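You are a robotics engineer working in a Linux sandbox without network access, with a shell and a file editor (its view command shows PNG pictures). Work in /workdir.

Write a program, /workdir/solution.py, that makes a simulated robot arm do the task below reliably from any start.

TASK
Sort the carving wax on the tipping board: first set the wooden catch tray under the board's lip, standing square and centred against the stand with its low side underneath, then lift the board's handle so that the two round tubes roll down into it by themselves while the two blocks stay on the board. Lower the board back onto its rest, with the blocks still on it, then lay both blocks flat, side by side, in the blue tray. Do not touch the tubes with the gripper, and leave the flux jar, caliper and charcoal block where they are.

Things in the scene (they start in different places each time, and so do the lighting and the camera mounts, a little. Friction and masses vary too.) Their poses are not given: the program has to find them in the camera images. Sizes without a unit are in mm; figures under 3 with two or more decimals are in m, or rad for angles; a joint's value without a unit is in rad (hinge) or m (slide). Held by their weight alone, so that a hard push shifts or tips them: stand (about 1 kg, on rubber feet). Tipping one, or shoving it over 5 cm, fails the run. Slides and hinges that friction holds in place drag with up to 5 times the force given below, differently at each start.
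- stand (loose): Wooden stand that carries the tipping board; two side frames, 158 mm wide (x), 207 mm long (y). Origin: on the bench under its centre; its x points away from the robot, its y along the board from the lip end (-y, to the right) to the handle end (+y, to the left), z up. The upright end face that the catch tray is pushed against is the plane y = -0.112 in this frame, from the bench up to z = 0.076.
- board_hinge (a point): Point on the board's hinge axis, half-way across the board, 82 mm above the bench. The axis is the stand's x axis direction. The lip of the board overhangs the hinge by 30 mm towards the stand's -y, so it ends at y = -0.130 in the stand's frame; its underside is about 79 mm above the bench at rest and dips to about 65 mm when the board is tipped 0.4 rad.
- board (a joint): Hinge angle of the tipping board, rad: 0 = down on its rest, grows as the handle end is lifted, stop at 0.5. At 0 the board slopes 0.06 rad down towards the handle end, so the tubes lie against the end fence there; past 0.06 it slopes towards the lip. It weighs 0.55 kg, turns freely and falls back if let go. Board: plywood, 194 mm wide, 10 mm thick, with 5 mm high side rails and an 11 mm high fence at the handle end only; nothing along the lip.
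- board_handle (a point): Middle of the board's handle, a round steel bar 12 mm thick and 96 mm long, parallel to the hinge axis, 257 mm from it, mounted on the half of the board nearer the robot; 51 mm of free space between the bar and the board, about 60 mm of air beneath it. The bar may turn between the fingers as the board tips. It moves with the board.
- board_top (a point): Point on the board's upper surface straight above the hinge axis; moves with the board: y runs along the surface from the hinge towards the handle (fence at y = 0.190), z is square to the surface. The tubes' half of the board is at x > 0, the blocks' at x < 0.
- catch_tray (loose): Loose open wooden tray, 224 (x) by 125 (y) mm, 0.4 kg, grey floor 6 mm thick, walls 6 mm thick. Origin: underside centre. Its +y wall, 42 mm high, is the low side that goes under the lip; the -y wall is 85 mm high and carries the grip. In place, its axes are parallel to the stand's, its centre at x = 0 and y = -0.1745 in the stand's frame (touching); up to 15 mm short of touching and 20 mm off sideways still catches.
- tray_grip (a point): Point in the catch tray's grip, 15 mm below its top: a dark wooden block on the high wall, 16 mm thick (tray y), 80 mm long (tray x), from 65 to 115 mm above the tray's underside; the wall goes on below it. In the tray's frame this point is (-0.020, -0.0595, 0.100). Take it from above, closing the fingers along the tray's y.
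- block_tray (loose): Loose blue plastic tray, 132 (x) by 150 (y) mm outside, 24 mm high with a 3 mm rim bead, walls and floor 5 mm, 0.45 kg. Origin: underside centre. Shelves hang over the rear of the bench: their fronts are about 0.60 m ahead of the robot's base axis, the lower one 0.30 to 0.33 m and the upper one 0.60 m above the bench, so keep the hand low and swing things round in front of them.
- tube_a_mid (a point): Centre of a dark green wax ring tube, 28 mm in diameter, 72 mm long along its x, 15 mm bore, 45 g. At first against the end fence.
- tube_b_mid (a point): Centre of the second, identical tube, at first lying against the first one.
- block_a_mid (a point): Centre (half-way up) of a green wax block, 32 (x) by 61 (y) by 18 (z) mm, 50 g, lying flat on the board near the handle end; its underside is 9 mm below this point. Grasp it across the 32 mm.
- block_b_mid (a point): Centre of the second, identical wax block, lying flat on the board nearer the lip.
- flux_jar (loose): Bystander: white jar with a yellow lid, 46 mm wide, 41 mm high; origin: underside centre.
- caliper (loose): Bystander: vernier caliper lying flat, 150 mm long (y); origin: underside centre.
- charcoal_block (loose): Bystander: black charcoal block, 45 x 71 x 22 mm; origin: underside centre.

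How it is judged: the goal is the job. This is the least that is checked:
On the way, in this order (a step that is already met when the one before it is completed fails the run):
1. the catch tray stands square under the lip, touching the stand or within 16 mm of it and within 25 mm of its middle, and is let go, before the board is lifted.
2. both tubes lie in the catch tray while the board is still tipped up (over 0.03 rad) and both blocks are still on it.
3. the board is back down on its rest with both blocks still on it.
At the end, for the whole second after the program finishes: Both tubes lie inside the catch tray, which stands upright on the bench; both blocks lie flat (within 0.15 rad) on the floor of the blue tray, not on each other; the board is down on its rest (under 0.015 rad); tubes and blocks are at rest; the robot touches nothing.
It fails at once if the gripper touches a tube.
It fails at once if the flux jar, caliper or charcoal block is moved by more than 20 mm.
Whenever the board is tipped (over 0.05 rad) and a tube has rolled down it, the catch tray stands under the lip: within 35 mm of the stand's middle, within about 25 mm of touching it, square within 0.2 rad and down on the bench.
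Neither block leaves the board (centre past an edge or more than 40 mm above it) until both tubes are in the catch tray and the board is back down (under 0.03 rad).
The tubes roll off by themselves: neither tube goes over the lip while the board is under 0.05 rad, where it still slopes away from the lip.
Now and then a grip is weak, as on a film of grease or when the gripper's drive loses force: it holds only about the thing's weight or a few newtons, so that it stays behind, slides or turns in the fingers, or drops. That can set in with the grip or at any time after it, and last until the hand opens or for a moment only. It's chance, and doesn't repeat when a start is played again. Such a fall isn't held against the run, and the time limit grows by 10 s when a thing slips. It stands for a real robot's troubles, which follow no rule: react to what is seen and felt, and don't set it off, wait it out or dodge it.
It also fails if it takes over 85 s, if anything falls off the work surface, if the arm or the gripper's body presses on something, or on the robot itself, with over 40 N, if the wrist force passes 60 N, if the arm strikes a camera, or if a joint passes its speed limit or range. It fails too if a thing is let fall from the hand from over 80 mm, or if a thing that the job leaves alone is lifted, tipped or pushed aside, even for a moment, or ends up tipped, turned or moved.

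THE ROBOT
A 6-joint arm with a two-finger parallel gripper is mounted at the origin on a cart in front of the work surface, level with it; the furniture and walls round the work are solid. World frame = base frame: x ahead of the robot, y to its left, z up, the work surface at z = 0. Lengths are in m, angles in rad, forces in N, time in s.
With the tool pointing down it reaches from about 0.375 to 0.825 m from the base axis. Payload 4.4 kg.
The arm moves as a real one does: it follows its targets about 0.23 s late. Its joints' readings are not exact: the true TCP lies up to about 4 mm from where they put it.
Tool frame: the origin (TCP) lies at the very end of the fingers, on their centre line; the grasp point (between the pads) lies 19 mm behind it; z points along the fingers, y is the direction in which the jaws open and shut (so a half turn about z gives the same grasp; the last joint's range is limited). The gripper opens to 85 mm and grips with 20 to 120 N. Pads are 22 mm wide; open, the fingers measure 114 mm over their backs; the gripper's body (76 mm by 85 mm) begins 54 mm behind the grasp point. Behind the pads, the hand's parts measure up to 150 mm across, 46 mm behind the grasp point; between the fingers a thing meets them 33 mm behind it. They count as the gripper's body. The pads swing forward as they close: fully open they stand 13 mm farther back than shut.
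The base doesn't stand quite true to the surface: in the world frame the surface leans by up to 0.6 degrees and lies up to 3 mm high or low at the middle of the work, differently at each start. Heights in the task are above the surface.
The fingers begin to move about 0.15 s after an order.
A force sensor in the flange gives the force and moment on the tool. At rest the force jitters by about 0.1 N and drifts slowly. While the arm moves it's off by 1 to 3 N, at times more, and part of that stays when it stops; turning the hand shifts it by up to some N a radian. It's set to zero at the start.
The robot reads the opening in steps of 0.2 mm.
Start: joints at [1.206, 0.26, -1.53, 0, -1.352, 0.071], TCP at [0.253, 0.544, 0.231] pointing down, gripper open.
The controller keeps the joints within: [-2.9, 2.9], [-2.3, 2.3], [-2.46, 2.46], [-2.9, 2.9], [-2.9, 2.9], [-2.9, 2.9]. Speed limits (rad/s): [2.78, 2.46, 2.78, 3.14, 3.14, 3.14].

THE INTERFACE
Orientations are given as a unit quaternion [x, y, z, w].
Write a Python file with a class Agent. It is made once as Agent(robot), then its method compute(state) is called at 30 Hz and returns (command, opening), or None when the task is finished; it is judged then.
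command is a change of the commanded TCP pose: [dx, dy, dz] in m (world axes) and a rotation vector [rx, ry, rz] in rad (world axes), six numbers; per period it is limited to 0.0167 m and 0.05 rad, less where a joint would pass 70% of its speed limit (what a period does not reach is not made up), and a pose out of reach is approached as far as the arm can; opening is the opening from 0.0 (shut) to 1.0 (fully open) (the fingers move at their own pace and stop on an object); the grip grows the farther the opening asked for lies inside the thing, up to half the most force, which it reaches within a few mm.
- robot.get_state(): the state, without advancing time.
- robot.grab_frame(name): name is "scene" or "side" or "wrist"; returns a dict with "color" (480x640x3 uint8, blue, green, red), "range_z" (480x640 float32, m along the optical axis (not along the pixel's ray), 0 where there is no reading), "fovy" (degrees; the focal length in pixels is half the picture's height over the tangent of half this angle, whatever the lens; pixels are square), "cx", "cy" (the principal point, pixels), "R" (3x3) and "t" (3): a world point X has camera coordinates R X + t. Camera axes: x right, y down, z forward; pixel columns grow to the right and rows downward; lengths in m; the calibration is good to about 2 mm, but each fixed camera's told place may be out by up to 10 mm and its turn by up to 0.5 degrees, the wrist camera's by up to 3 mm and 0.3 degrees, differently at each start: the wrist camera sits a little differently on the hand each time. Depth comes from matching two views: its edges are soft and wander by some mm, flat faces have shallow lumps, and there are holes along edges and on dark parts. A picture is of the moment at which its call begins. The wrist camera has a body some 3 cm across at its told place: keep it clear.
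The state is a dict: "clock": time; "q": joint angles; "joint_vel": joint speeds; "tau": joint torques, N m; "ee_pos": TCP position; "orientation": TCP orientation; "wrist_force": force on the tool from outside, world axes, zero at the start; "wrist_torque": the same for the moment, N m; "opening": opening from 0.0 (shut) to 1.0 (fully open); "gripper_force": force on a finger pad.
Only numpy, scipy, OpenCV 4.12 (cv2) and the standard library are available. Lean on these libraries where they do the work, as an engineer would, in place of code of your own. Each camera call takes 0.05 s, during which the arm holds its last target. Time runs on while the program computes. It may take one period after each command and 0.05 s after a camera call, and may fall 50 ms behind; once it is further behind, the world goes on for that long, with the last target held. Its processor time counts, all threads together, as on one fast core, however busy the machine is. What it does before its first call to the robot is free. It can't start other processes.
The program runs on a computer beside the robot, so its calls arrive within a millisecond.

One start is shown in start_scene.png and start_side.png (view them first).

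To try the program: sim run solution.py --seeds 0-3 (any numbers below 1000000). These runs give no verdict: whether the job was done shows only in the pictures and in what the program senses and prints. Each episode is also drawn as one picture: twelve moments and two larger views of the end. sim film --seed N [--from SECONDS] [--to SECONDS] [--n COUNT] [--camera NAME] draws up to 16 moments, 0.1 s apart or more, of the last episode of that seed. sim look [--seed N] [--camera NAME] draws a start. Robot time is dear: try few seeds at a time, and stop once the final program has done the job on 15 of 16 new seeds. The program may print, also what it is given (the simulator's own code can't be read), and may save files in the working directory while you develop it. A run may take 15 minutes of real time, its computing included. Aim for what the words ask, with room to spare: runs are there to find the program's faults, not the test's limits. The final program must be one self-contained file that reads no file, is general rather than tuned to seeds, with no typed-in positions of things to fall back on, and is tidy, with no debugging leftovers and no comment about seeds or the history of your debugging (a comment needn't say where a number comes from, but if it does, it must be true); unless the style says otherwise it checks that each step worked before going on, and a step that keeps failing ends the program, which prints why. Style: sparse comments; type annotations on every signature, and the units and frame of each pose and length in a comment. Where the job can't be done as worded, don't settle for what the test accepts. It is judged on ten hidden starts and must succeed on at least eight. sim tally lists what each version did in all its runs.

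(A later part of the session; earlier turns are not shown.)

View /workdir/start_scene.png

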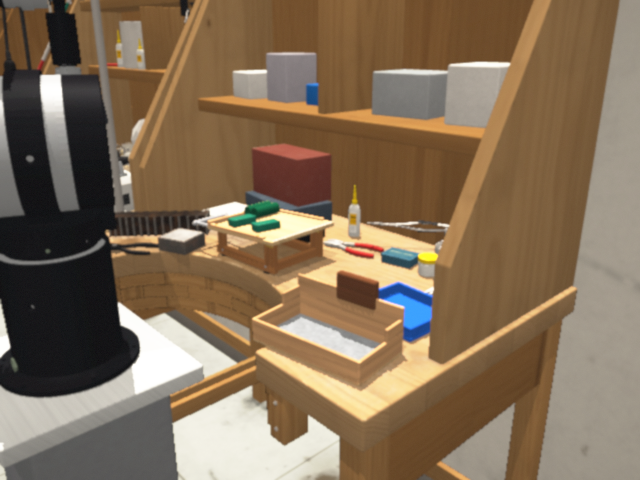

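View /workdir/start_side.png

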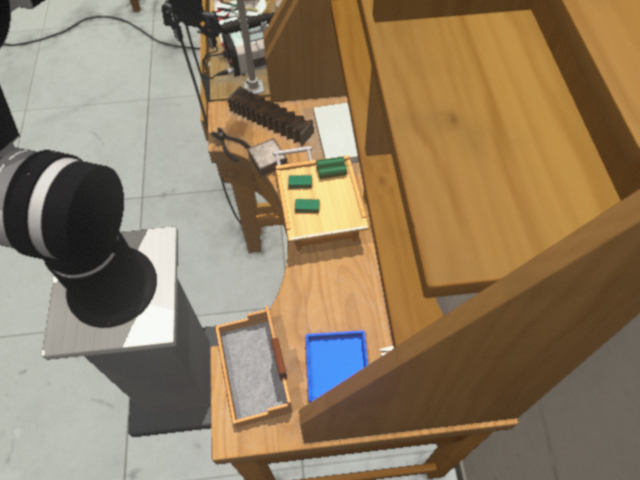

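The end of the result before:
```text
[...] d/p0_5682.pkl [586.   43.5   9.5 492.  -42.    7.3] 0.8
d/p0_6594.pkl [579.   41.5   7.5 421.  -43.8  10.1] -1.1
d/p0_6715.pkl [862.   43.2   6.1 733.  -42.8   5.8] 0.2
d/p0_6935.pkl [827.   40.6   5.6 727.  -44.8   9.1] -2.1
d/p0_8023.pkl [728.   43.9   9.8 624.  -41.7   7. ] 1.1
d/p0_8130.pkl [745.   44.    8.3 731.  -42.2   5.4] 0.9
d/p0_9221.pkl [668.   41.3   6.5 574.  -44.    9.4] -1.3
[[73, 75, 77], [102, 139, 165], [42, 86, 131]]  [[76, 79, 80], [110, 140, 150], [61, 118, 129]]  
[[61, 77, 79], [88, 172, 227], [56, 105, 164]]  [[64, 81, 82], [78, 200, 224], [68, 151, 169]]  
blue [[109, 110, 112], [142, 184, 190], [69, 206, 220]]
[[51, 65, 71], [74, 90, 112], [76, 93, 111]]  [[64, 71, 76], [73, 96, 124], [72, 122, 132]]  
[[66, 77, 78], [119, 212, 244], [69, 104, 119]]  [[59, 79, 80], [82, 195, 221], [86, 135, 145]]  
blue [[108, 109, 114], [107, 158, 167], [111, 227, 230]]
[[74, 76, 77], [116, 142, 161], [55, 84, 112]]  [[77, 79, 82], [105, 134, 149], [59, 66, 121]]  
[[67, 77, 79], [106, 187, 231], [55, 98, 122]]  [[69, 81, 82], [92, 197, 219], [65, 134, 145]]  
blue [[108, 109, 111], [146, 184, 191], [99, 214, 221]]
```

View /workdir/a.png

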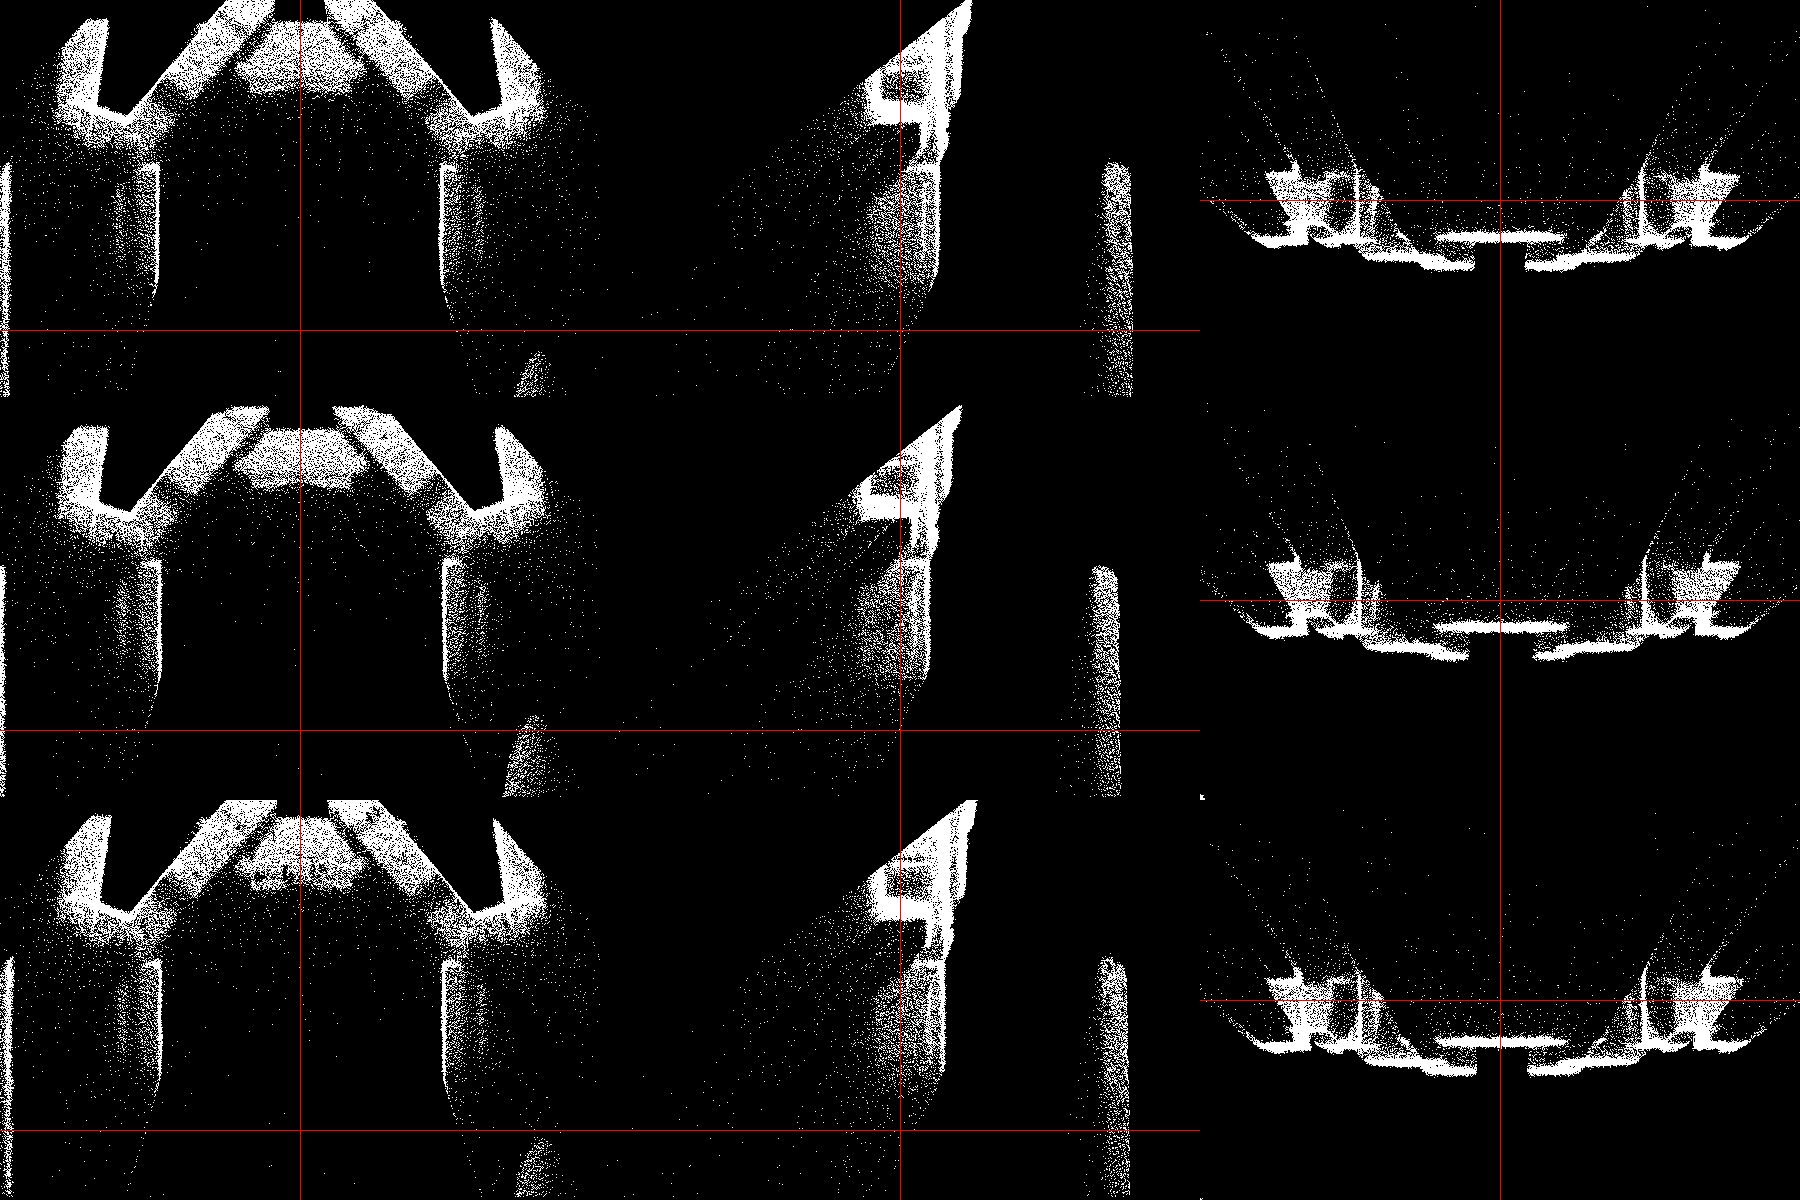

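```bash
cd /workdir; cat > solution.py <<'E'
"""Sort carving wax on a tipping board: tubes into the catch tray, blocks into the blue tray.

Lengths are in m, angles in rad, forces in N and times in s. A Pose maps a thing's own frame
to the world (robot base) frame, and points are in the world frame, unless a comment says otherwise.
"""
from __future__ import annotations

from collections.abc import Callable, Generator, Sequence
from functools import cached_property
from typing import Any, NamedTuple, TypeVar

import cv2
import numpy as np
from scipy.spatial import cKDTree
from scipy.spatial.transform import RigidTransform as Pose
from scipy.spatial.transform import Rotation

T = TypeVar("T")
Array = np.ndarray
Command = tuple[Array, float]
Steps = Generator[Command, None, T]
Guard = Callable[[], bool]
Box = tuple[tuple[float, float, float], tuple[float, float, float]]  # lowest and highest corner, m

RATE = 30.0  # Hz
TRIES = 4

# Hand, in the tool frame (m).
FULL_OPENING = 0.085
GRASP_DEPTH = 0.019
FINGER_THICKNESS = 0.0145

# Workspace, in the world frame (m).
SHELF_FRONT = 0.60
CAMERA_MARGIN = 0.040  # from the wrist camera's centre to the shelf front
LOW_Z = 0.125  # TCP height that clears everything on the bench with the camera under the shelf
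CARRY_Z = 0.140  # TCP height at which a held block clears the catch tray's grip
LOOK_Z = 0.230  # TCP height for pictures

# Stand and board, in the stand's frame (m, rad).
HINGE = np.array([0.0, -0.100, 0.082])
LIP_Y = -0.130
BOARD_SIZE = (0.194, 0.226)
REST_SLOPE = 0.06
HANDLE_ARM = 0.257
HANDLE_RADIUS = 0.006
TRAY_SEAT_Y = -0.1745
TIP_ANGLES = (0.19, 0.24, 0.29, 0.34, 0.39)

# Catch tray, in its own frame (m).
GRIP_POINT = np.array([-0.020, -0.0595, 0.100])
GRIP_THICKNESS = 0.016
CATCH_BOXES: list[Box] = [
    ((-0.106, -0.0565, 0.0), (0.106, 0.0565, 0.006)),
    ((-0.112, 0.0565, 0.0), (0.112, 0.0625, 0.042)),
    ((-0.112, -0.0625, 0.0), (0.112, -0.0565, 0.085)),
    ((-0.112, -0.0565, 0.0), (-0.106, 0.0565, 0.042)),
    ((0.106, -0.0565, 0.0), (0.112, 0.0565, 0.042)),
    ((-0.060, -0.0675, 0.065), (0.020, -0.0515, 0.115)),
]
CARRY_LIFT = 0.040  # tray's underside above the bench: clears the blue tray's rim

# Blue tray, in its own frame (m).
BLUE_FLOOR = 0.005
BLUE_BOXES: list[Box] = [
    ((-0.061, -0.070, 0.0), (0.061, 0.070, BLUE_FLOOR)),
    ((-0.066, 0.070, 0.0), (0.066, 0.075, 0.024)),
    ((-0.066, -0.075, 0.0), (0.066, -0.070, 0.024)),
    ((-0.066, -0.070, 0.0), (-0.061, 0.070, 0.024)),
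    ((0.061, -0.070, 0.0), (0.066, 0.070, 0.024)),
]
SLOTS_Y = (-0.028, 0.028)

# Wax (m). A block's frame is at its centre, with x along its length and z through its thickness.
BLOCK_SIZE = np.array([0.061, 0.032, 0.018])
TUBE_FOOTPRINT = 0.072 * 0.028  # m^2


class Failure(Exception):
    """A step that cannot be completed."""


# ---------------------------------------------------------------- geometry

def placed(position: Sequence[float] | Array, yaw: float = 0.0) -> Pose:
    """Level pose at a position (m), turned by yaw (rad) about z."""
    return Pose.from_components(np.asarray(position, float), Rotation.from_euler("z", yaw))


def turned(axis: str, angle: float) -> Pose:
    return Pose.from_rotation(Rotation.from_euler(axis, angle))


def hand_down(position: Sequence[float] | Array, yaw: float) -> Pose:
    """Tool pose pointing down, with the TCP at a world position (m)."""
    return placed(position, yaw) * turned("x", np.pi)


def shifted(pose: Pose, offset: Sequence[float] | Array) -> Pose:
    """The pose moved by an offset (m, world axes)."""
    return placed(offset) * pose


def at_height(pose: Pose, z: float) -> Pose:
    """The pose moved vertically to the world height z (m)."""
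    return shifted(pose, (0.0, 0.0, z - pose.translation[2]))


def yaw_of(pose: Pose) -> float:
    matrix = pose.as_matrix()
    return float(np.arctan2(matrix[1, 0], matrix[0, 0]))


def tilt_of(pose: Pose) -> float:
    return float(np.arccos(np.clip(pose.as_matrix()[2, 2], -1.0, 1.0)))


def half_turn(angle: float) -> float:
    """The angle (rad) modulo half a turn, in [-pi/2, pi/2)."""
    return (angle + np.pi / 2) % np.pi - np.pi / 2


def local(pose: Pose, points: Array) -> Array:
    """World points (m, any leading shape) in the pose's own frame."""
    matrix = pose.as_matrix()
    return (points - matrix[:3, 3]) @ matrix[:3, :3]


def inside(points: Array, box: Box) -> Array:
    return np.all((points > box[0]) & (points < box[1]), axis=-1)


def thinned(points: Array, count: int) -> Array:
    return points[:: max(1, len(points) // count)]


def fit_plane(points: Array, tolerances: Sequence[float]) -> Array:
    """Coefficients (a, b, c) of z = a x + b y + c (m), refitted within narrowing tolerances (m)."""
    points = thinned(points, 3000)
    design = np.c_[points[:, :2], np.ones(len(points))]
    plane = np.array([0.0, 0.0, np.median(points[:, 2]) if len(points) else 0.0])
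    for tolerance in tolerances:
        near = np.abs(design @ plane - points[:, 2]) < tolerance
        if near.sum() < 30:
            raise Failure("a flat surface that should be in view is not")
        plane = np.linalg.lstsq(design[near], points[near, 2], rcond=None)[0]
    return plane


def above(plane: Array, points: Array) -> Array:
    """Height (m) of points over a plane from fit_plane."""
    return points[..., 2] - (points[..., :2] @ plane[:2] + plane[2])


def rectangle(xy: Array) -> tuple[Array, float, float, float]:
    """Centre, length, width (m) and long direction (rad) of the smallest rectangle round points."""
    centre, (length, width), degrees = cv2.minAreaRect((xy * 1000).astype(np.float32))
    if length < width:
        length, width, degrees = width, length, degrees + 90
    return np.array(centre) / 1000, length / 1000, width / 1000, half_turn(np.radians(degrees))


def regions(mask: Array, least: int) -> list[Array]:
    """Masks of the connected regions with at least so many pixels, largest first."""
    count, labels, stats, _ = cv2.connectedComponentsWithStats(mask.astype(np.uint8), connectivity=4)
    areas = stats[:, cv2.CC_STAT_AREA]
    return [labels == i for i in sorted(range(1, count), key=lambda i: -areas[i]) if areas[i] >= least]


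def morph(mask: Array, operation: int, size: int) -> Array:
    return cv2.morphologyEx(mask.astype(np.uint8), operation, np.ones((size, size), np.uint8)) > 0


class Shape:
    """Surface samples of a thing made of boxes, for fitting it to depth points."""

    def __init__(self, boxes: Sequence[Box]) -> None:
        points, normals = [], []
        for low, high in boxes:
            for axis in range(3):
                for sign, level in ((-1.0, low[axis]), (1.0, high[axis])):
                    spans = [np.linspace(a + 0.001, b - 0.001, int((b - a) / 0.003) + 1) for a, b in zip(low, high)]
                    spans[axis] = np.array([level])
                    face = np.stack(np.meshgrid(*spans), -1).reshape(-1, 3)
                    normal = sign * np.eye(3)[axis]
                    face = face[~np.any([inside(face + 0.0005 * normal, box) for box in boxes], axis=0)]
                    points.append(face)
                    normals.append(np.tile(normal, (len(face), 1)))
        self.points, self.normals = np.concatenate(points), np.concatenate(normals)  # m, own frame
        self.bounds: Box = (tuple(self.points.min(0) - 0.02), tuple(self.points.max(0) + 0.02))

    def fit(self, points: Array, eye: Array, guess: Pose, gates: Sequence[float]) -> tuple[Pose, float]:
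        """Point-to-plane ICP against the faces seen from eye, with one step per gate (m).

        Returns the pose and the share of the raised points in and round the shape that lie on it.
        """
        facing = np.einsum("ij,ij->i", local(guess, eye) - self.points, self.normals) > 0
        surface, normals = self.points[facing], self.normals[facing]
        tree = cKDTree(surface, balanced_tree=False)
        own = local(guess, points)
        near = inside(own, self.bounds)
        raised = own[:, 2] > 0.014
        floor = near & ~raised & inside(own[:, :2], (self.points.min(0)[:2] + 0.015, self.points.max(0)[:2] - 0.015))
        walls = thinned(points[near & raised], 900)
        points = np.concatenate([walls, thinned(points[floor], 300)])
        if len(walls) < 50:
            return guess, 0.0
        pose = guess
        damping = np.diag([0.002] * 3 + [1.0] * 3)
        for gate in gates:
            own = local(pose, points)
            distance, index = tree.query(own, distance_upper_bound=gate)
            hit = np.isfinite(distance)
            own, normal = own[hit], normals[index[hit]]
            error = np.einsum("ij,ij->i", own - surface[index[hit]], normal)
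            jacobian = np.c_[np.cross(own, normal), normal]
            weighted = jacobian.T / (1 + (4 * error / gate) ** 2)
            step = np.linalg.solve(weighted @ jacobian + damping, weighted @ error)
            pose = pose * Pose.from_components(step[3:], Rotation.from_rotvec(step[:3]))
        return pose, float(hit[: len(walls)].mean())


CATCH_TRAY = Shape(CATCH_BOXES)
BLUE_TRAY = Shape(BLUE_BOXES)
COARSE_GATES = (0.025, 0.020, 0.015, 0.012, 0.010, 0.008, 0.007, 0.006)
FINE_GATES = (0.020, 0.015, 0.010, 0.008, 0.006, 0.005, 0.004, 0.004, 0.004)


# ---------------------------------------------------------------- perception

class View:
    """One picture as world points (m) with colour masks."""

    def __init__(self, frame: dict[str, Any], stride: int, offset: Array, hand: Pose | None = None) -> None:
        """offset (m, world axes) corrects the camera's told place; the hand at its tool pose is masked."""
        depth = frame["range_z"][::stride, ::stride]
        focal = frame["range_z"].shape[0] / 2 / np.tan(np.radians(frame["fovy"]) / 2)
        rows, columns = np.indices(depth.shape) * stride
        rays = np.stack([(columns - frame["cx"]) / focal, (rows - frame["cy"]) / focal, np.ones(depth.shape)], -1)
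        self.eye = offset - frame["R"].T @ frame["t"]
        self.points = (rays * depth[..., None]) @ frame["R"] + self.eye
        self.pixel_area = (depth * stride / focal) ** 2  # m^2, square to the optical axis
        hsv = cv2.cvtColor(np.ascontiguousarray(frame["color"][::stride, ::stride]), cv2.COLOR_BGR2HSV)
        self.valid = depth > 0
        self.green = self.valid & (cv2.inRange(hsv, (45, 55, 22), (92, 255, 255)) > 0)
        self.blue = self.valid & (cv2.inRange(hsv, (100, 70, 40), (125, 255, 255)) > 0)
        if hand is not None:
            tool = local(hand, self.points)
            own = inside(tool, ((-0.045, -0.09, -0.2), (0.045, 0.09, -0.045)))
            own |= inside(tool, ((-0.016, -0.07, -0.2), (0.016, 0.07, 0.003)))
            self.valid &= ~own | self.green

    @cached_property
    def bench(self) -> Array:
        """The bench top as a plane for `above`."""
        low = self.valid & (np.abs(self.points[..., 2]) < 0.025) & (self.points[..., 0] > 0.2) & ~self.blue
        return fit_plane(self.points[low], (0.012, 0.006, 0.003, 0.002))

    @cached_property
    def height(self) -> Array:
        """Height of every pixel above the bench (m)."""
        return above(self.bench, self.points)

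    def on_bench(self, xy: Array) -> Array:
        """The point of the bench top at world x, y (m)."""
        return np.r_[xy[:2], self.bench @ np.r_[xy[:2], 1.0]]


def find_stand(view: View) -> Pose:
    """The stand, from the outline of the resting board that carries the wax."""
    level = view.valid & (view.height > 0.062) & (view.height < 0.125) & (view.points[..., 0] < SHELF_FRONT + 0.06)
    wax = view.points[level & view.green]
    if len(wax) < 50:
        raise Failure("no wax seen on the board")
    close = np.linalg.norm(view.points[..., :2] - np.median(wax[:, :2], axis=0), axis=-1) < 0.22
    plane = fit_plane(view.points[level & close & ~view.green], (0.012, 0.006, 0.004, 0.003))
    lift = above(plane, view.points)
    top = view.valid & close & (lift > -0.004) & (lift < 0.035)
    bar_pixels = int(0.022 / np.sqrt(np.median(view.pixel_area[level & view.green]))) | 1
    found = regions(morph(morph(top, cv2.MORPH_CLOSE, 3), cv2.MORPH_OPEN, bar_pixels), 500)
    if not found:
        raise Failure("the board was not found")
    centre, length, width, direction = rectangle(view.points[found[0] & top][:, :2])
    if abs(width - BOARD_SIZE[0]) > 0.03 or abs(length - BOARD_SIZE[1]) > 0.025:
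        raise Failure(f"the board's outline has the wrong size ({width:.3f} by {length:.3f} m)")
    yaw = half_turn(direction - np.pi / 2)
    lip = placed(view.on_bench(centre), yaw) * placed((0.0, -length / 2, 0.0))
    return placed(view.on_bench((lip * placed((0.0, -LIP_Y, 0.0))).translation), yaw)


def board_angle(view: View, stand: Pose) -> float:
    """Hinge angle of the board (rad), from the height of its bare top along its length."""
    own = local(stand, view.points[view.valid & ~view.green])
    own = own[inside(own, ((-0.08, -0.07, 0.06), (0.08, 0.065, 0.20)))]
    return float(np.arctan(fit_plane(own, (0.05, 0.015, 0.005, 0.002))[1])) + REST_SLOPE


def find_handle(view: View, stand: Pose) -> Array:
    """Middle of the resting board's handle bar (world, m)."""
    own = local(stand, view.points[view.valid])
    y = HINGE[1] + HANDLE_ARM
    bar = own[inside(own, ((-0.11, y - 0.014, 0.058), (0.03, y + 0.020, 0.095)))]
    if len(bar) < 60:
        raise Failure("the board's handle was not found")
    x = np.percentile(bar[:, 0], (2, 98)).mean()
    bar = bar[np.abs(bar[:, 0] - x) < 0.028]
    top = np.percentile(bar[:, 2], 85)
    return stand.apply([x, np.median(bar[bar[:, 2] > top - 0.003, 1]), top - HANDLE_RADIUS])


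def find_catch_tray(view: View) -> Pose | None:
    """The catch tray anywhere in view, starting from its grip."""
    band = view.valid & ~view.green & (view.height > 0.097) & (view.height < 0.145)
    band &= (view.points[..., 0] > 0.2) & (view.points[..., 0] < SHELF_FRONT)
    best, best_share = None, 0.6
    for region in regions(morph(band, cv2.MORPH_OPEN, 2), 30):
        centre, length, width, direction = rectangle(view.points[region][:, :2])
        if not (0.05 < length < 0.17 and width < 0.045):
            continue
        for yaw in (direction, direction + np.pi):
            guess = placed(view.on_bench(centre), yaw) * placed(-GRIP_POINT * (1, 1, 0))
            floor = inside(local(guess, view.points[view.valid]), ((-0.1, 0.045, 0.025), (0.1, 0.08, 0.075)))
            if floor.sum() < 30:
                continue
            pose, share = CATCH_TRAY.fit(view.points[view.valid & ~view.blue], view.eye, guess, COARSE_GATES)
            if share > best_share and tilt_of(pose) < 0.4:
                best, best_share = pose, share
    return best


def track_catch_tray(view: View, guess: Pose) -> Pose | None:
    """The catch tray near a guess, or None if it is not there."""
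    pose, share = CATCH_TRAY.fit(view.points[view.valid & ~view.blue & ~view.green], view.eye, guess, FINE_GATES)
    return pose if share > 0.55 else None


def find_blue_tray(view: View) -> Pose:
    """The blue tray, which must be wholly in view."""
    found = regions(morph(view.blue & (np.abs(view.height) < 0.035), cv2.MORPH_CLOSE, 3), 800)
    if not found:
        raise Failure("the blue tray was not found")
    points = view.points[found[0] & view.blue]
    centre, _, _, direction = rectangle(points[above(view.bench, points) > 0.016, :2])
    guess = placed(view.on_bench(centre), half_turn(direction - np.pi / 2))
    pose, share = BLUE_TRAY.fit(points, view.eye, guess, FINE_GATES)
    if share < 0.6:
        raise Failure("the blue tray does not look as it should")
    return placed(pose.translation, yaw_of(pose))


def flat_patch(view: View, mask: Array) -> tuple[Array, Array]:
    """The largest connected plane patch of the mask that faces up, and its normal (world axes)."""
    points = view.points[mask]
    sample = thinned(points, 400)
    corners = sample[np.random.default_rng(0).integers(len(sample), size=(150, 3))]
    normals = np.cross(corners[:, 1] - corners[:, 0], corners[:, 2] - corners[:, 0])
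    normals /= np.linalg.norm(normals, axis=1, keepdims=True) + 1e-12
    support = np.abs(normals @ sample.T - np.einsum("ij,ij->i", normals, corners[:, 0])[:, None]) < 0.001
    best = np.argmax(support.sum(1) * (np.abs(normals[:, 2]) > 0.7))
    centre = sample[support[best]].mean(0)
    normal = np.linalg.svd(sample[support[best]] - centre, full_matrices=False)[2][-1]
    patch = np.zeros_like(mask)
    patch[mask] = np.abs((points - centre) @ normal) < 0.002
    whole = regions(morph(patch, cv2.MORPH_CLOSE, 3), 1)
    return patch & whole[0] if whole else patch, normal * np.sign(normal[2])


def find_blocks(view: View) -> list[Pose]:
    """The blocks that show their broad face."""
    blocks = []
    wax = view.green & (view.points[..., 0] < SHELF_FRONT + 0.06) & (np.abs(view.points[..., 2] - 0.06) < 0.09)
    for region in regions(morph(wax, cv2.MORPH_CLOSE, 3), 100):
        rest = region & wax
        for _ in range(4):
            if view.pixel_area[rest].sum() < 0.5 * BLOCK_SIZE[0] * BLOCK_SIZE[1]:
                break
            patch, normal = flat_patch(view, rest)
            rest &= ~patch
            if patch.sum() < 50:
                break
            face = Pose.from_components(view.points[patch].mean(0), Rotation.align_vectors(normal, (0, 0, 1))[0])
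            centre, length, width, direction = rectangle(local(face, view.points[patch])[:, :2])
            if abs(length - BLOCK_SIZE[0]) < 0.007 and abs(width - BLOCK_SIZE[1]) < 0.007:
                blocks.append(face * placed((*centre, -BLOCK_SIZE[2] / 2), direction))
    return blocks


def tubes_in_tray(view: View, tray: Pose) -> int:
    """How many tubes the wax seen in the catch tray amounts to."""
    own = local(tray, view.points[view.green])
    own = own[inside(own, ((-0.112, -0.0625, 0.012), (0.112, 0.0625, 0.065)))]
    cell = 0.003
    return round(len(np.unique(np.floor(own[:, :2] / cell), axis=0)) * cell**2 / TUBE_FOOTPRINT)


def wax_on_board(view: View, stand: Pose, angle: float) -> tuple[Array, Array]:
    """Wax points on the board tipped by angle (m, in the board's frame at the hinge) and their areas (m^2)."""
    board = stand * placed(HINGE) * turned("x", angle - REST_SLOPE)
    own = local(board, view.points[view.green])
    on = inside(own, ((-0.11, -0.035, -0.012), (0.11, 0.21, 0.06)))
    return own[on], view.pixel_area[view.green][on]


class Grasp(NamedTuple):
    tool: Pose
    width: float  # of the thing between the pads, m
    opening: float  # on the way in, m


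def hand_hits(obstacles: Array, grasp: Grasp) -> int:
    """How many obstacle points the open hand would meet on its way down to a grasp."""
    own = np.abs(local(grasp.tool, obstacles) * (1, 1, 0)) + local(grasp.tool, obstacles) * (0, 0, 1)
    half = grasp.opening / 2
    parts = (  # half width in x, half width in y and lowest z, tool frame (m), with a margin
        (0.014, half + FINGER_THICKNESS, 0.0),
        (0.023, half + 0.031, -0.037),
        (0.023, 0.076, -0.060),
        (0.042, 0.046, -0.068),
    )
    return int(np.any([(own[:, 0] < x) & (own[:, 1] < y) & (own[:, 2] < z) for x, y, z in parts], axis=0).sum())


def plan_block_grasp(view: View, block: Pose) -> Grasp | None:
    """A grasp from above with room for the hand: across the block's width if possible."""
    own = local(block, view.points[view.valid])
    other = np.any(np.abs(own) > BLOCK_SIZE / 2 + (0.004, 0.004, 0.008), axis=1)
    obstacles = view.points[view.valid][other & (np.linalg.norm(own[:, :2], axis=1) < 0.13)]
    tip_z = -BLOCK_SIZE[2] / 2 + 0.005
    for turn, width, slides in ((0.0, BLOCK_SIZE[1], (0.0, 0.01, -0.01)), (np.pi / 2, BLOCK_SIZE[0], (0.0,))):
        if abs(yaw_of(block * turned("z", turn))) > np.pi / 2:
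            turn += np.pi
        for play in (0.016, 0.009):
            for slide in slides:
                grasp = Grasp(block * hand_down((slide, 0.0, tip_z), turn), width, width + play)
                if hand_hits(obstacles, grasp) < 6:
                    return grasp
    return None


def jaw_offset(view: View, hand: Pose) -> float:
    """Where the wrist camera sees the middle of the open jaws along the tool's y (m); truly it is 0."""
    pads = local(hand, view.points[view.valid])
    pads = pads[inside(pads, ((-0.006, -0.055, -0.042), (0.006, 0.055, -0.022)))][:, 1]
    left, right = pads[pads > 0.03], pads[pads < -0.03]
    if min(len(left), len(right)) < 30:
        raise Failure("the wrist camera does not see the fingers")
    return float(np.median(left) + np.median(right)) / 2


# ---------------------------------------------------------------- motion

class Arm:
    """Motion and sensing primitives. Each generator yields one command per period."""

    def __init__(self, robot: Any) -> None:
        self.robot = robot
        self.state: dict[str, Any] = robot.get_state()
        self.target = self.pose
        self.opening = FULL_OPENING  # ordered, m
        frame = robot.grab_frame("wrist")
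        view = View(frame, 1, np.zeros(3))
        self.camera = local(self.pose, view.eye)  # m, tool frame
        self.camera_fix = np.array([0.0, -jaw_offset(view, self.pose), 0.0])  # m, tool frame

    @property
    def pose(self) -> Pose:
        return Pose.from_components(self.state["ee_pos"], Rotation.from_quat(self.state["orientation"]))

    @property
    def gap(self) -> float:
        """Measured distance between the pads (m)."""
        return self.state["opening"] * FULL_OPENING

    @property
    def force(self) -> Array:
        return np.asarray(self.state["wrist_force"])

    def look(self) -> View:
        self.state = self.robot.get_state()
        hand = self.pose
        return View(self.robot.grab_frame("wrist"), 2, hand.rotation.apply(self.camera_fix), hand)

    def look_fixed(self, name: str, stride: int = 1) -> View:
        return View(self.robot.grab_frame(name), stride, np.zeros(3))

    def step(self, change: Array) -> Command:
        """Order a change of the target: translation (m) and rotation vector (rad), world axes."""
        rotation = Rotation.from_rotvec(change[3:]) * self.target.rotation
        self.target = Pose.from_components(self.target.translation + change[:3], rotation)
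        return change, self.opening / FULL_OPENING

    @staticmethod
    def difference(start: Pose, end: Pose) -> Array:
        return np.r_[end.translation - start.translation, (end.rotation * start.rotation.inv()).as_rotvec()]

    def wait(self, seconds: float) -> Steps[None]:
        for _ in range(round(seconds * RATE)):
            yield self.step(np.zeros(6))

    def halt(self) -> Steps[None]:
        """Take back what the lagging arm has not yet done."""
        change = self.difference(self.target, self.pose)
        count = int(max(np.linalg.norm(change[:3]) / 0.012, np.linalg.norm(change[3:]) / 0.035)) + 1
        for _ in range(count):
            yield self.step(change / count)

    def move(self, *waypoints: Pose, speed: float = 0.35, guard: Guard | None = None,
             tolerance: float = 0.002) -> Steps[bool]:
        """Pass through tool poses at a peak speed (m/s), rounding the corners, and settle to a tolerance (m).

        Halts and returns False as soon as the guard is true.
        """
        changes = np.zeros((0, 6))
        start, overlap = self.target, 0
        for end in waypoints:
            leg = self.difference(start, end)
            distance, angle = np.linalg.norm(leg[:3]), np.linalg.norm(leg[3:])
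            start = end
            if distance < 1e-4 and angle < 1e-3:
                continue
            seconds = max(1.5 * distance / speed, 1.5 * angle / 1.3, np.sqrt(6 * distance / 1.6), 0.15)
            phase = np.linspace(0, 1, int(seconds * RATE) + 2)
            part = np.outer(np.diff(phase**2 * (3 - 2 * phase)), leg)
            overlap = min(overlap, len(part) // 3)
            changes[len(changes) - overlap:] += part[:overlap]
            changes = np.vstack([changes, part[overlap:]])
            overlap = len(part) // 3
        for change in changes:
            if guard and guard():
                yield from self.halt()
                return False
            yield self.step(change)
        yield self.step(self.difference(self.target, start))
        for _ in range(round(0.7 * RATE)):
            if guard and guard():
                yield from self.halt()
                return False
            error = self.difference(self.pose, self.target)
            if np.linalg.norm(error[:3]) < tolerance and np.linalg.norm(error[3:]) < 5 * tolerance:
                break
            yield self.step(np.zeros(6))
        return True

    def pushed(self, limit: float) -> Guard:
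        """A guard that is true once the wrist force differs from its present value by limit (N)."""
        start = self.force.copy()
        return lambda: bool(np.linalg.norm(self.force - start) > limit)

    def touch(self, direction: Sequence[float] | Array, reach: float, limit: float,
              speed: float = 0.012) -> Steps[bool]:
        """Creep along a world direction, at most reach (m), until it is resisted by limit (N)."""
        direction = np.asarray(direction, float)
        start = self.force.copy()
        moving = round(reach / speed * RATE)
        for tick in range(moving + round(0.25 * RATE)):
            if (start - self.force) @ direction > limit:
                yield from self.halt()
                return True
            yield self.step(np.r_[direction * speed / RATE * (tick < moving), 0.0, 0.0, 0.0])
        return False

    def close(self, width: float) -> Steps[bool]:
        """Shut the fingers; True if they stop on something of about this width (m)."""
        self.opening = 0.0
        yield from self.wait(0.25)
        for _ in range(round(1.2 * RATE)):
            before = self.gap
            yield self.step(np.zeros(6))
            if abs(self.gap - before) < 1e-4 and self.gap < width + 0.005:
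                break
        yield from self.wait(0.1)
        return abs(self.gap - width) < 0.005

    def release(self, opening: float) -> Steps[None]:
        """Open the fingers to a gap (m)."""
        self.opening = opening
        for _ in range(round(1.2 * RATE)):
            if self.gap > opening - 0.003:
                break
            yield self.step(np.zeros(6))

    def before_shelf(self, pose: Pose) -> Pose:
        """The tool pose drawn back until the wrist camera is in front of the shelves."""
        return shifted(pose, (min(0.0, SHELF_FRONT - CAMERA_MARGIN - pose.apply(self.camera)[0]), 0.0, 0.0))

    def way_up(self) -> list[Pose]:
        """Waypoints straight up from the work and out from under the shelves."""
        raised = at_height(self.target, max(LOW_Z, self.target.translation[2]))
        return [raised, self.before_shelf(raised)]

    def way_down(self, pose: Pose, z: float = LOW_Z) -> list[Pose]:
        """Waypoints that arrive from in front of the shelves at the height z (m) over a tool pose."""
        return [self.before_shelf(at_height(pose, z)), at_height(pose, z)]


# ---------------------------------------------------------------- the job

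class Agent:
    def __init__(self, robot: Any) -> None:
        self.robot = robot
        self.arm: Arm | None = None
        self.steps = self.run()

    def compute(self, state: dict[str, Any]) -> Command | None:
        if self.arm:
            self.arm.state = state
        try:
            return next(self.steps, None)
        except Failure as failure:
            print(f"Stopped: {failure}.")
            return None

    def note(self, text: str) -> None:
        print(f"{self.arm.state['clock']:5.1f} s  {text}")

    def run(self) -> Steps[None]:
        self.arm = Arm(self.robot)
        yield from self.survey()
        yield from self.set_catch_tray()
        yield from self.roll_tubes()
        yield from self.sort_blocks()
        self.note("done: tubes in the catch tray, board down, blocks in the blue tray")

    def look_from(self, x: float, y: float, yaw: float, z: float = LOOK_Z) -> Steps[View]:
        """Take a wrist picture with the TCP at, or drawn back from, a world position (m)."""
        arm = self.arm
        yield from arm.move(*arm.way_up(), arm.before_shelf(hand_down((x, y, z), yaw)), tolerance=0.004)
        return arm.look()

    def survey(self) -> Steps[None]:
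        side = self.arm.look_fixed("side")
        self.side_stand = find_stand(side)  # as the side camera, with its own errors, sees it
        self.side_wax = wax_on_board(side, self.side_stand, 0.0)
        tray = find_catch_tray(side) or find_catch_tray(self.arm.look_fixed("scene"))
        if tray is None:
            raise Failure("the catch tray was not found")
        self.tray = tray
        x, y, _ = self.side_stand.apply([-0.03, -0.065, 0.0])
        view = yield from self.look_from(x, y, np.pi / 2, LOOK_Z + 0.02)
        self.stand = find_stand(view)
        self.rest_angle = board_angle(view, self.stand)
        self.blue: Pose | None = None

    # ---- catch tray

    def look_at_tray(self) -> Steps[View]:
        """Look down on the catch tray where it was last known to be, and measure its pose."""
        x, y, _ = self.tray.apply([-0.03, -0.05, 0.0])
        view = yield from self.look_from(x, y, yaw_of(self.tray), LOOK_Z + 0.01)
        tray = track_catch_tray(view, self.tray) or find_catch_tray(view)
        if tray is None:
            raise Failure("the catch tray was lost from sight")
        self.tray = tray
        return view

    def tray_is_seated(self) -> bool:
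        seat = self.stand.inv() * self.tray
        x, y, z = seat.translation
        self.note(f"catch tray: {1000 * x:.0f} mm off centre, {1000 * (TRAY_SEAT_Y - y):.0f} mm from the stand, "
                  f"turned {yaw_of(seat):.3f} rad")
        return abs(x) < 0.012 and abs(y - TRAY_SEAT_Y) < 0.008 and abs(z) < 0.008 \
            and abs(yaw_of(seat)) < 0.05 and tilt_of(seat) < 0.04

    def set_catch_tray(self) -> Steps[None]:
        view = yield from self.look_at_tray()
        self.blue = find_blue_tray(view)
        for _ in range(TRIES):
            if (yield from self.grasp_tray()):
                yield from self.carry_tray()
            yield from self.arm.release(0.05)
            yield from self.look_at_tray()
            if self.tray_is_seated():
                return
        raise Failure("the catch tray could not be set under the lip")

    def grasp_tray(self) -> Steps[bool]:
        arm = self.arm
        grasp = self.tray * hand_down(GRIP_POINT - (0.0, 0.0, GRASP_DEPTH), 0.0)
        arm.opening = 0.05
        yield from arm.move(*arm.way_down(grasp, max(LOW_Z, grasp.translation[2] + 0.044)), tolerance=0.004)
        if not (yield from arm.move(grasp, speed=0.10, guard=arm.pushed(8.0))):
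            self.note("met something on the way to the tray's grip")
            return False
        return (yield from arm.close(GRIP_THICKNESS))

    def held_tray(self, hold: Pose) -> Pose | None:
        """The tray's pose in the tool frame, or None if it has slipped from the expected one."""
        view, hand = self.arm.look(), self.arm.pose
        tray = track_catch_tray(view, hand * hold)
        if tray is None:
            return None
        self.tray = tray
        slip = (hand * hold).inv() * tray
        if slip.rotation.magnitude() > 0.08 or np.linalg.norm(slip.apply(GRIP_POINT) - GRIP_POINT) > 0.009:
            return None
        return hand.inv() * tray

    def carry_tray(self) -> Steps[None]:
        """Carry the held tray to the stand and push it home; set it down early if it slips."""
        arm = self.arm
        hold = arm.pose.inv() * self.tray  # tray in the tool frame
        forward = self.stand.rotation.apply([0.0, 1.0, 0.0])

        def lost() -> bool:
            return abs(arm.gap - GRIP_THICKNESS) > 0.005

        def seat(short: float, lift: float) -> Pose:
            """The tray short of its place (m) and lifted off the bench (m)."""
            return self.stand * placed((0.0, TRAY_SEAT_Y - short, lift))

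        start = placed(self.tray.translation, yaw_of(self.tray))
        near_seat = np.linalg.norm(local(seat(0.0, 0.0), start.translation)) < 0.035
        if near_seat:
            legs = [[shifted(start, (0.0, 0.0, 0.008))], [seat(0.025, 0.008)]]
        else:
            legs = [[shifted(start, (0.0, 0.0, CARRY_LIFT))], [seat(0.040, CARRY_LIFT)]]
        for leg in legs:
            arrived = yield from arm.move(*[pose * hold.inv() for pose in leg], speed=0.25, guard=lost)
            self.tray = arm.pose * hold
            hold = self.held_tray(hold) if arrived else None
            if hold is None:
                self.note("the catch tray slipped")
                yield from self.set_down_slipped_tray()
                return
        under_lip = [] if near_seat else [seat(0.022, 0.029)]
        way_in = [*under_lip, seat(0.010, 0.008 if near_seat else 0.018), seat(0.008, 0.004)]
        yield from arm.move(*[pose * hold.inv() for pose in way_in], speed=0.08, guard=arm.pushed(8.0))
        yield from arm.touch(forward, 0.016, 3.0)
        yield from arm.move(shifted(arm.target, -0.0005 * forward), tolerance=0.004)
        yield from arm.touch((0.0, 0.0, -1.0), 0.012, 3.5)
        self.tray = arm.pose * hold

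    def set_down_slipped_tray(self) -> Steps[None]:
        arm = self.arm
        yield from arm.wait(0.3)
        if arm.gap > GRIP_THICKNESS / 4:
            grasp_z = self.stand.translation[2] + GRIP_POINT[2] - GRASP_DEPTH
            yield from arm.touch((0.0, 0.0, -1.0), max(0.0, arm.target.translation[2] - grasp_z), 6.0, speed=0.025)

    # ---- board

    def roll_tubes(self) -> Steps[None]:
        arm = self.arm
        for _ in range(TRIES):
            rolled = yield from self.tip_board()
            yield from arm.release(0.04)
            if rolled:
                break
        else:
            raise Failure("the tubes could not be rolled off the board")
        x, y, _ = self.stand.apply([-0.05, -0.085, 0.0])
        self.view = yield from self.look_from(x, y, 0.0)
        angle = board_angle(self.view, self.stand) - self.rest_angle
        tubes = tubes_in_tray(self.view, self.tray)
        self.note(f"board at {angle:.3f} rad, {tubes} tubes in the catch tray")
        if angle > 0.025:
            raise Failure("the board is not back on its rest")
        if tubes != 2:
            raise Failure("the catch tray does not hold both tubes")

    def board_contents(self, angle: float) -> tuple[bool, float]:
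        """Whether a tube is on the board, and how far the blocks have slid (m), by the side camera."""
        before, before_area = self.side_wax
        now, now_area = wax_on_board(self.arm.look_fixed("side", 2), self.side_stand, angle)
        lane = 0.015  # x in the board's frame (m) beyond which all wax is tube
        blocks_before, blocks_now = before[before[:, 0] < -lane], now[now[:, 0] < -lane]
        if len(blocks_now) < 10:
            raise Failure("the blocks are no longer seen on the board")
        tubes = now_area[now[:, 0] > lane].sum() > 0.12 * before_area[before[:, 0] > lane].sum()
        return bool(tubes), float(blocks_before[:, 1].mean() - blocks_now[:, 1].mean())

    def tip_board(self) -> Steps[bool]:
        """Tip the board by its handle until the tubes are gone and lower it; False if the handle is lost first."""
        arm = self.arm
        yaw = yaw_of(self.stand)
        x, y, _ = self.stand.apply([-0.045, HINGE[1] + HANDLE_ARM, 0.0])
        arm.opening = 0.04
        view = yield from self.look_from(x, y, yaw, 0.16)
        handle = find_handle(view, self.stand)
        grasp = hand_down(handle - (0.0, 0.0, GRASP_DEPTH), yaw)
        yield from arm.move(*arm.way_down(grasp, handle[2] + 0.02), tolerance=0.004)
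        if not (yield from arm.move(grasp, speed=0.10, guard=arm.pushed(8.0))):
            self.note("met something on the way to the handle")
            return False
        if not (yield from arm.close(2 * HANDLE_RADIUS)):
            return False
        hinge = self.stand * placed(HINGE)

        def arc(start: float, end: float) -> list[Pose]:
            """Tool poses that take the bar round the hinge between two board angles (rad)."""
            return [shifted(grasp, (hinge * turned("x", angle) * hinge.inv()).apply(handle) - handle)
                    for angle in np.linspace(start, end, 2 + int(abs(end - start) / 0.11))[1:]]

        strained = arm.pushed(25.0)

        def lost() -> bool:
            return arm.gap < HANDLE_RADIUS or strained()

        ordered, rolled = 0.0, False
        for goal in TIP_ANGLES:
            if not (yield from arm.move(*arc(ordered, goal), speed=0.07, guard=lost)):
                break
            ordered = goal
            deadline = arm.state["clock"] + 1.6
            while not rolled and not lost() and arm.state["clock"] < deadline:
                tubes, slid = self.board_contents(ordered)
                rolled = not tubes
                yield from arm.wait(0.1)
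            if rolled or lost() or slid > 0.015:
                break
        if rolled:
            yield from arm.wait(0.4)
        angle = board_angle(arm.look(), self.stand) - self.rest_angle
        rolled = rolled and angle > 0.08
        self.note(f"board tipped to {angle:.2f} rad, tubes {'gone' if rolled else 'not seen to go'}")
        if arm.gap < HANDLE_RADIUS:
            self.note("the handle slipped out")
            return rolled
        sag = arm.pose.translation[2] - (arc(0.0, angle)[-1]).translation[2]  # bar's slide down the pads, m
        way = [shifted(pose, (0.0, 0.0, max(0.0, sag))) for pose in arc(angle, 0.02)]
        yield from arm.move(*way, speed=0.07, guard=arm.pushed(12.0))
        yield from arm.touch((0.0, 0.0, -1.0), 0.012, 5.0)
        return rolled

    # ---- blocks

    def slot(self, y: float) -> Pose:
        """A block's place on the blue tray's floor, at y (m) in the tray's frame."""
        return self.blue * placed((0.0, y, BLUE_FLOOR + BLOCK_SIZE[2] / 2))

    def lies_in_blue_tray(self, block: Pose) -> bool:
        own = local(self.slot(0.0), block.translation)
        return bool(inside(own, ((-0.05, -0.06, -0.006), (0.05, 0.06, 0.006)))) and tilt_of(block) < 0.08

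    def in_slot(self, block: Pose) -> bool:
        return self.lies_in_blue_tray(block) and abs(half_turn(yaw_of(block) - yaw_of(self.blue))) < 0.25 \
            and min(np.linalg.norm(local(self.slot(y), block.translation)) for y in SLOTS_Y) < 0.012

    def next_block(self, view: View) -> tuple[Pose, Grasp] | None:
        """A block in view that still has to be moved and can be grasped; one in the blue tray first."""
        blocks = [block for block in find_blocks(view) if not self.in_slot(block)]
        for block in sorted(blocks, key=lambda block: block.translation[1]):
            grasp = plan_block_grasp(view, block)
            if grasp:
                return block, grasp
        return None

    def sort_blocks(self) -> Steps[None]:
        board = self.stand.apply([-0.05, -0.02, 0.0])
        catch = self.tray.apply([-0.05, 0.0, 0.0])
        blue = self.blue.apply([-0.05, 0.02, 0.0])
        laid: list[Pose] = []
        view = self.view
        for _ in range(2 + TRIES):
            choice = self.next_block(view)
            for x, y, _ in (board, catch, blue):
                if choice:
                    break
                choice = self.next_block((yield from self.look_from(x, y, 0.0)))
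            if choice is None:
                raise Failure("no block that can be grasped was found")
            block, grasp = choice
            laid = [other for other in laid if np.linalg.norm(other.translation - block.translation) > 0.02]
            slot = max((self.slot(y) for y in SLOTS_Y), key=lambda pose: min(
                (np.linalg.norm(pose.translation - other.translation) for other in laid), default=0.0))
            if (yield from self.move_block(block, grasp, slot)):
                view = yield from self.look_from(blue[0], blue[1], 0.0, LOOK_Z - 0.04)
            else:
                view = yield from self.look_from(*self.arm.target.translation[:2], 0.0)
            seen = [block for block in find_blocks(view) if self.lies_in_blue_tray(block)]
            laid = seen or laid
            self.note(f"{len(laid)} of 2 blocks lie in the blue tray")
            if len(laid) == 2 and (all(map(self.in_slot, laid)) or not self.next_block(view)):
                return
        raise Failure("the blocks could not both be laid in the blue tray")

    def move_block(self, block: Pose, grasp: Grasp, slot: Pose) -> Steps[bool]:
        """Take a block to its slot; False if it is missed or lost on the way."""
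        arm = self.arm
        arm.opening = grasp.opening
        backed_off = grasp.tool * placed((0.0, 0.0, -0.022))
        yield from arm.move(*arm.way_down(backed_off), backed_off, tolerance=0.003)
        reached = yield from arm.move(grasp.tool, speed=0.06, guard=arm.pushed(6.0))
        if not reached or not (yield from arm.close(grasp.width)):
            self.note("missed the block")
            yield from arm.release(grasp.opening)
            return False

        def lost() -> bool:
            return arm.gap < grasp.width / 3

        hold = arm.pose.inv() * block  # block in the tool frame
        place = min((slot * turned("z", turn) * hold.inv() for turn in (0.0, np.pi)),
                    key=lambda pose: abs(yaw_of(pose) - 0.1))
        way = [*arm.way_up(), at_height(arm.way_up()[-1], CARRY_Z), arm.before_shelf(at_height(place, CARRY_Z)),
               *arm.way_down(place, 0.07), shifted(place, (0.0, 0.0, 0.015))]
        if (yield from arm.move(*way, guard=lost, tolerance=0.004)):
            yield from arm.move(shifted(place, (0.0, 0.0, 0.004)), speed=0.04, guard=arm.pushed(4.0))
            yield from arm.touch((0.0, 0.0, -1.0), 0.012, 2.0)
        dropped = lost()
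        if dropped:
            self.note("the block slipped out")
        yield from arm.release(grasp.width + 0.012)
        return not dropped
E
cat > t2.py <<'E'
import pickle,glob,time,numpy as np
from solution import *
def s(p): return None if p is None else (np.round(p.translation*1e3).tolist(),round(yaw_of(p),3),round(tilt_of(p),3))
Z=np.zeros(3)
for f in sorted(glob.glob('d/p0*')):
  d=pickle.load(open(f,'rb'));t=time.process_time();v=View(d['side'],1,Z)
  try:
    st=find_stand(v);t1=time.process_time();tr=find_catch_tray(v);t2=time.process_time()
    print(s(st),s(tr),s(find_catch_tray(View(d['scene'],1,Z))),round(t1-t,2),round(t2-t1,2))
  except Failure as e: print(e)
for f in sorted(glob.glob('d/p1*')):
  d=pickle.load(open(f,'rb'));V=[View(w,2,Z) for w in d['w']]
  print(f)
  for i in (1,6):
    st=find_stand(V[i]);t=time.process_time();b=find_blocks(V[i]);t=time.process_time()-t;print(s(st),board_angle(V[i],st),[s(x) for x in b],t)
  print(local(st,find_handle(V[7],st)),local(st,find_handle(V[6],st)))
  print([ (g:=plan_block_grasp(V[6],x)) and (s(g.tool),g.opening) for x in b])
  g=find_catch_tray(View(d['side'],1,Z));t=time.process_time();tr=track_catch_tray(V[3],g);print(s(g),s(tr),time.process_time()-t,s(find_catch_tray(V[3])),CATCH_TRAY.fit(V[3].points[V[3].valid&~V[3].blue],V[3].eye,tr,FINE_GATES)[1])
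  print(s(find_blue_tray(V[3])),s(find_blue_tray(V[4])))
  o=local(tr,V[3].points[V[3].valid]);o=o[(abs(o[:,0])>.104)&(abs(o[:,0])<.114)]
  print([(y,round(np.percentile(o[abs(o[:,1]-y/1e3)<.005,2],97)*1e3)) for y in range(-50,60,10)])
E
OMP_NUM_THREADS=1 python3 t2.py
```

```text
([531.0, 144.0, 3.0], -0.066, 0.0) None None 0.06 0.01
([529.0, 142.0, 9.0], -0.05, 0.0) None None 0.03 0.01
([530.0, 165.0, 6.0], -0.019, 0.0) None None 0.04 0.0
([532.0, 140.0, 9.0], -0.037, 0.0) None None 0.03 0.01
([529.0, 126.0, -4.0], 0.043, 0.0) None None 0.03 0.0
([539.0, 140.0, 6.0], -0.048, 0.0) None None 0.03 0.0
([525.0, 172.0, 6.0], -0.035, 0.0) None None 0.04 0.01
([536.0, 142.0, 7.0], -0.073, 0.0) None None 0.03 0.0
the board's outline has the wrong size (0.191 by 0.252 m)
([525.0, 139.0, -6.0], -0.005, 0.0) None None 0.03 0.0
([525.0, 133.0, 3.0], -0.077, 0.0) None None 0.03 0.01
([528.0, 161.0, 2.0], 0.045, 0.0) None None 0.03 0.0
d/p1_6715.pkl
([526.0, 129.0, -3.0], -0.07, 0.0) 0.004089930139788596 [([485.0, 167.0, 85.0], 0.001, 0.082), ([486.0, 90.0, 89.0], -0.228, 0.069)] 0.021149438999999992
([521.0, 130.0, -3.0], -0.066, 0.0) 0.0003942816199917626 [([483.0, 92.0, 90.0], -0.237, 0.093), ([482.0, 170.0, 85.0], 0.016, 0.065)] 0.016754055999999906
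[-0.0432946   0.15690407  0.06842857] [-0.04451809  0.15599354  0.06744144]
[None, None]
Traceback (most recent call last):
  File "/workdir/t2.py", line 18, in <module>
    g=find_catch_tray(View(d['side'],1,Z));t=time.process_time();tr=track_catch_tray(V[3],g);print(s(g),s(tr),time.process_time()-t,s(find_catch_tray(V[3])),CATCH_TRAY.fit(V[3].points[V[3].valid&~V[3].blue],V[3].eye,tr,FINE_GATES)[1])
                                                                    ~~~~~~~~~~~~~~~~^^^^^^^^
  File "/workdir/solution.py", line 333, in track_catch_tray
    pose, share = CATCH_TRAY.fit(view.points[view.valid & ~view.blue & ~view.green], view.eye, guess, FINE_GATES)
                  ~~~~~~~~~~~~~~^^^^^^^^^^^^^^^^^^^^^^^^^^^^^^^^^^^^^^^^^^^^^^^^^^^^^^^^^^^^^^^^^^^^^^^^^^^^^^^^^
  File "/workdir/solution.py", line 197, in fit
    facing = np.einsum("ij,ij->i", local(guess, eye) - self.points, self.normals) > 0
                                   ~~~~~^^^^^^^^^^^^
  File "/workdir/solution.py", line 125, in local
    matrix = pose.as_matrix()
             ^^^^^^^^^^^^^^
AttributeError: 'NoneType' object has no attribute 'as_matrix'
```

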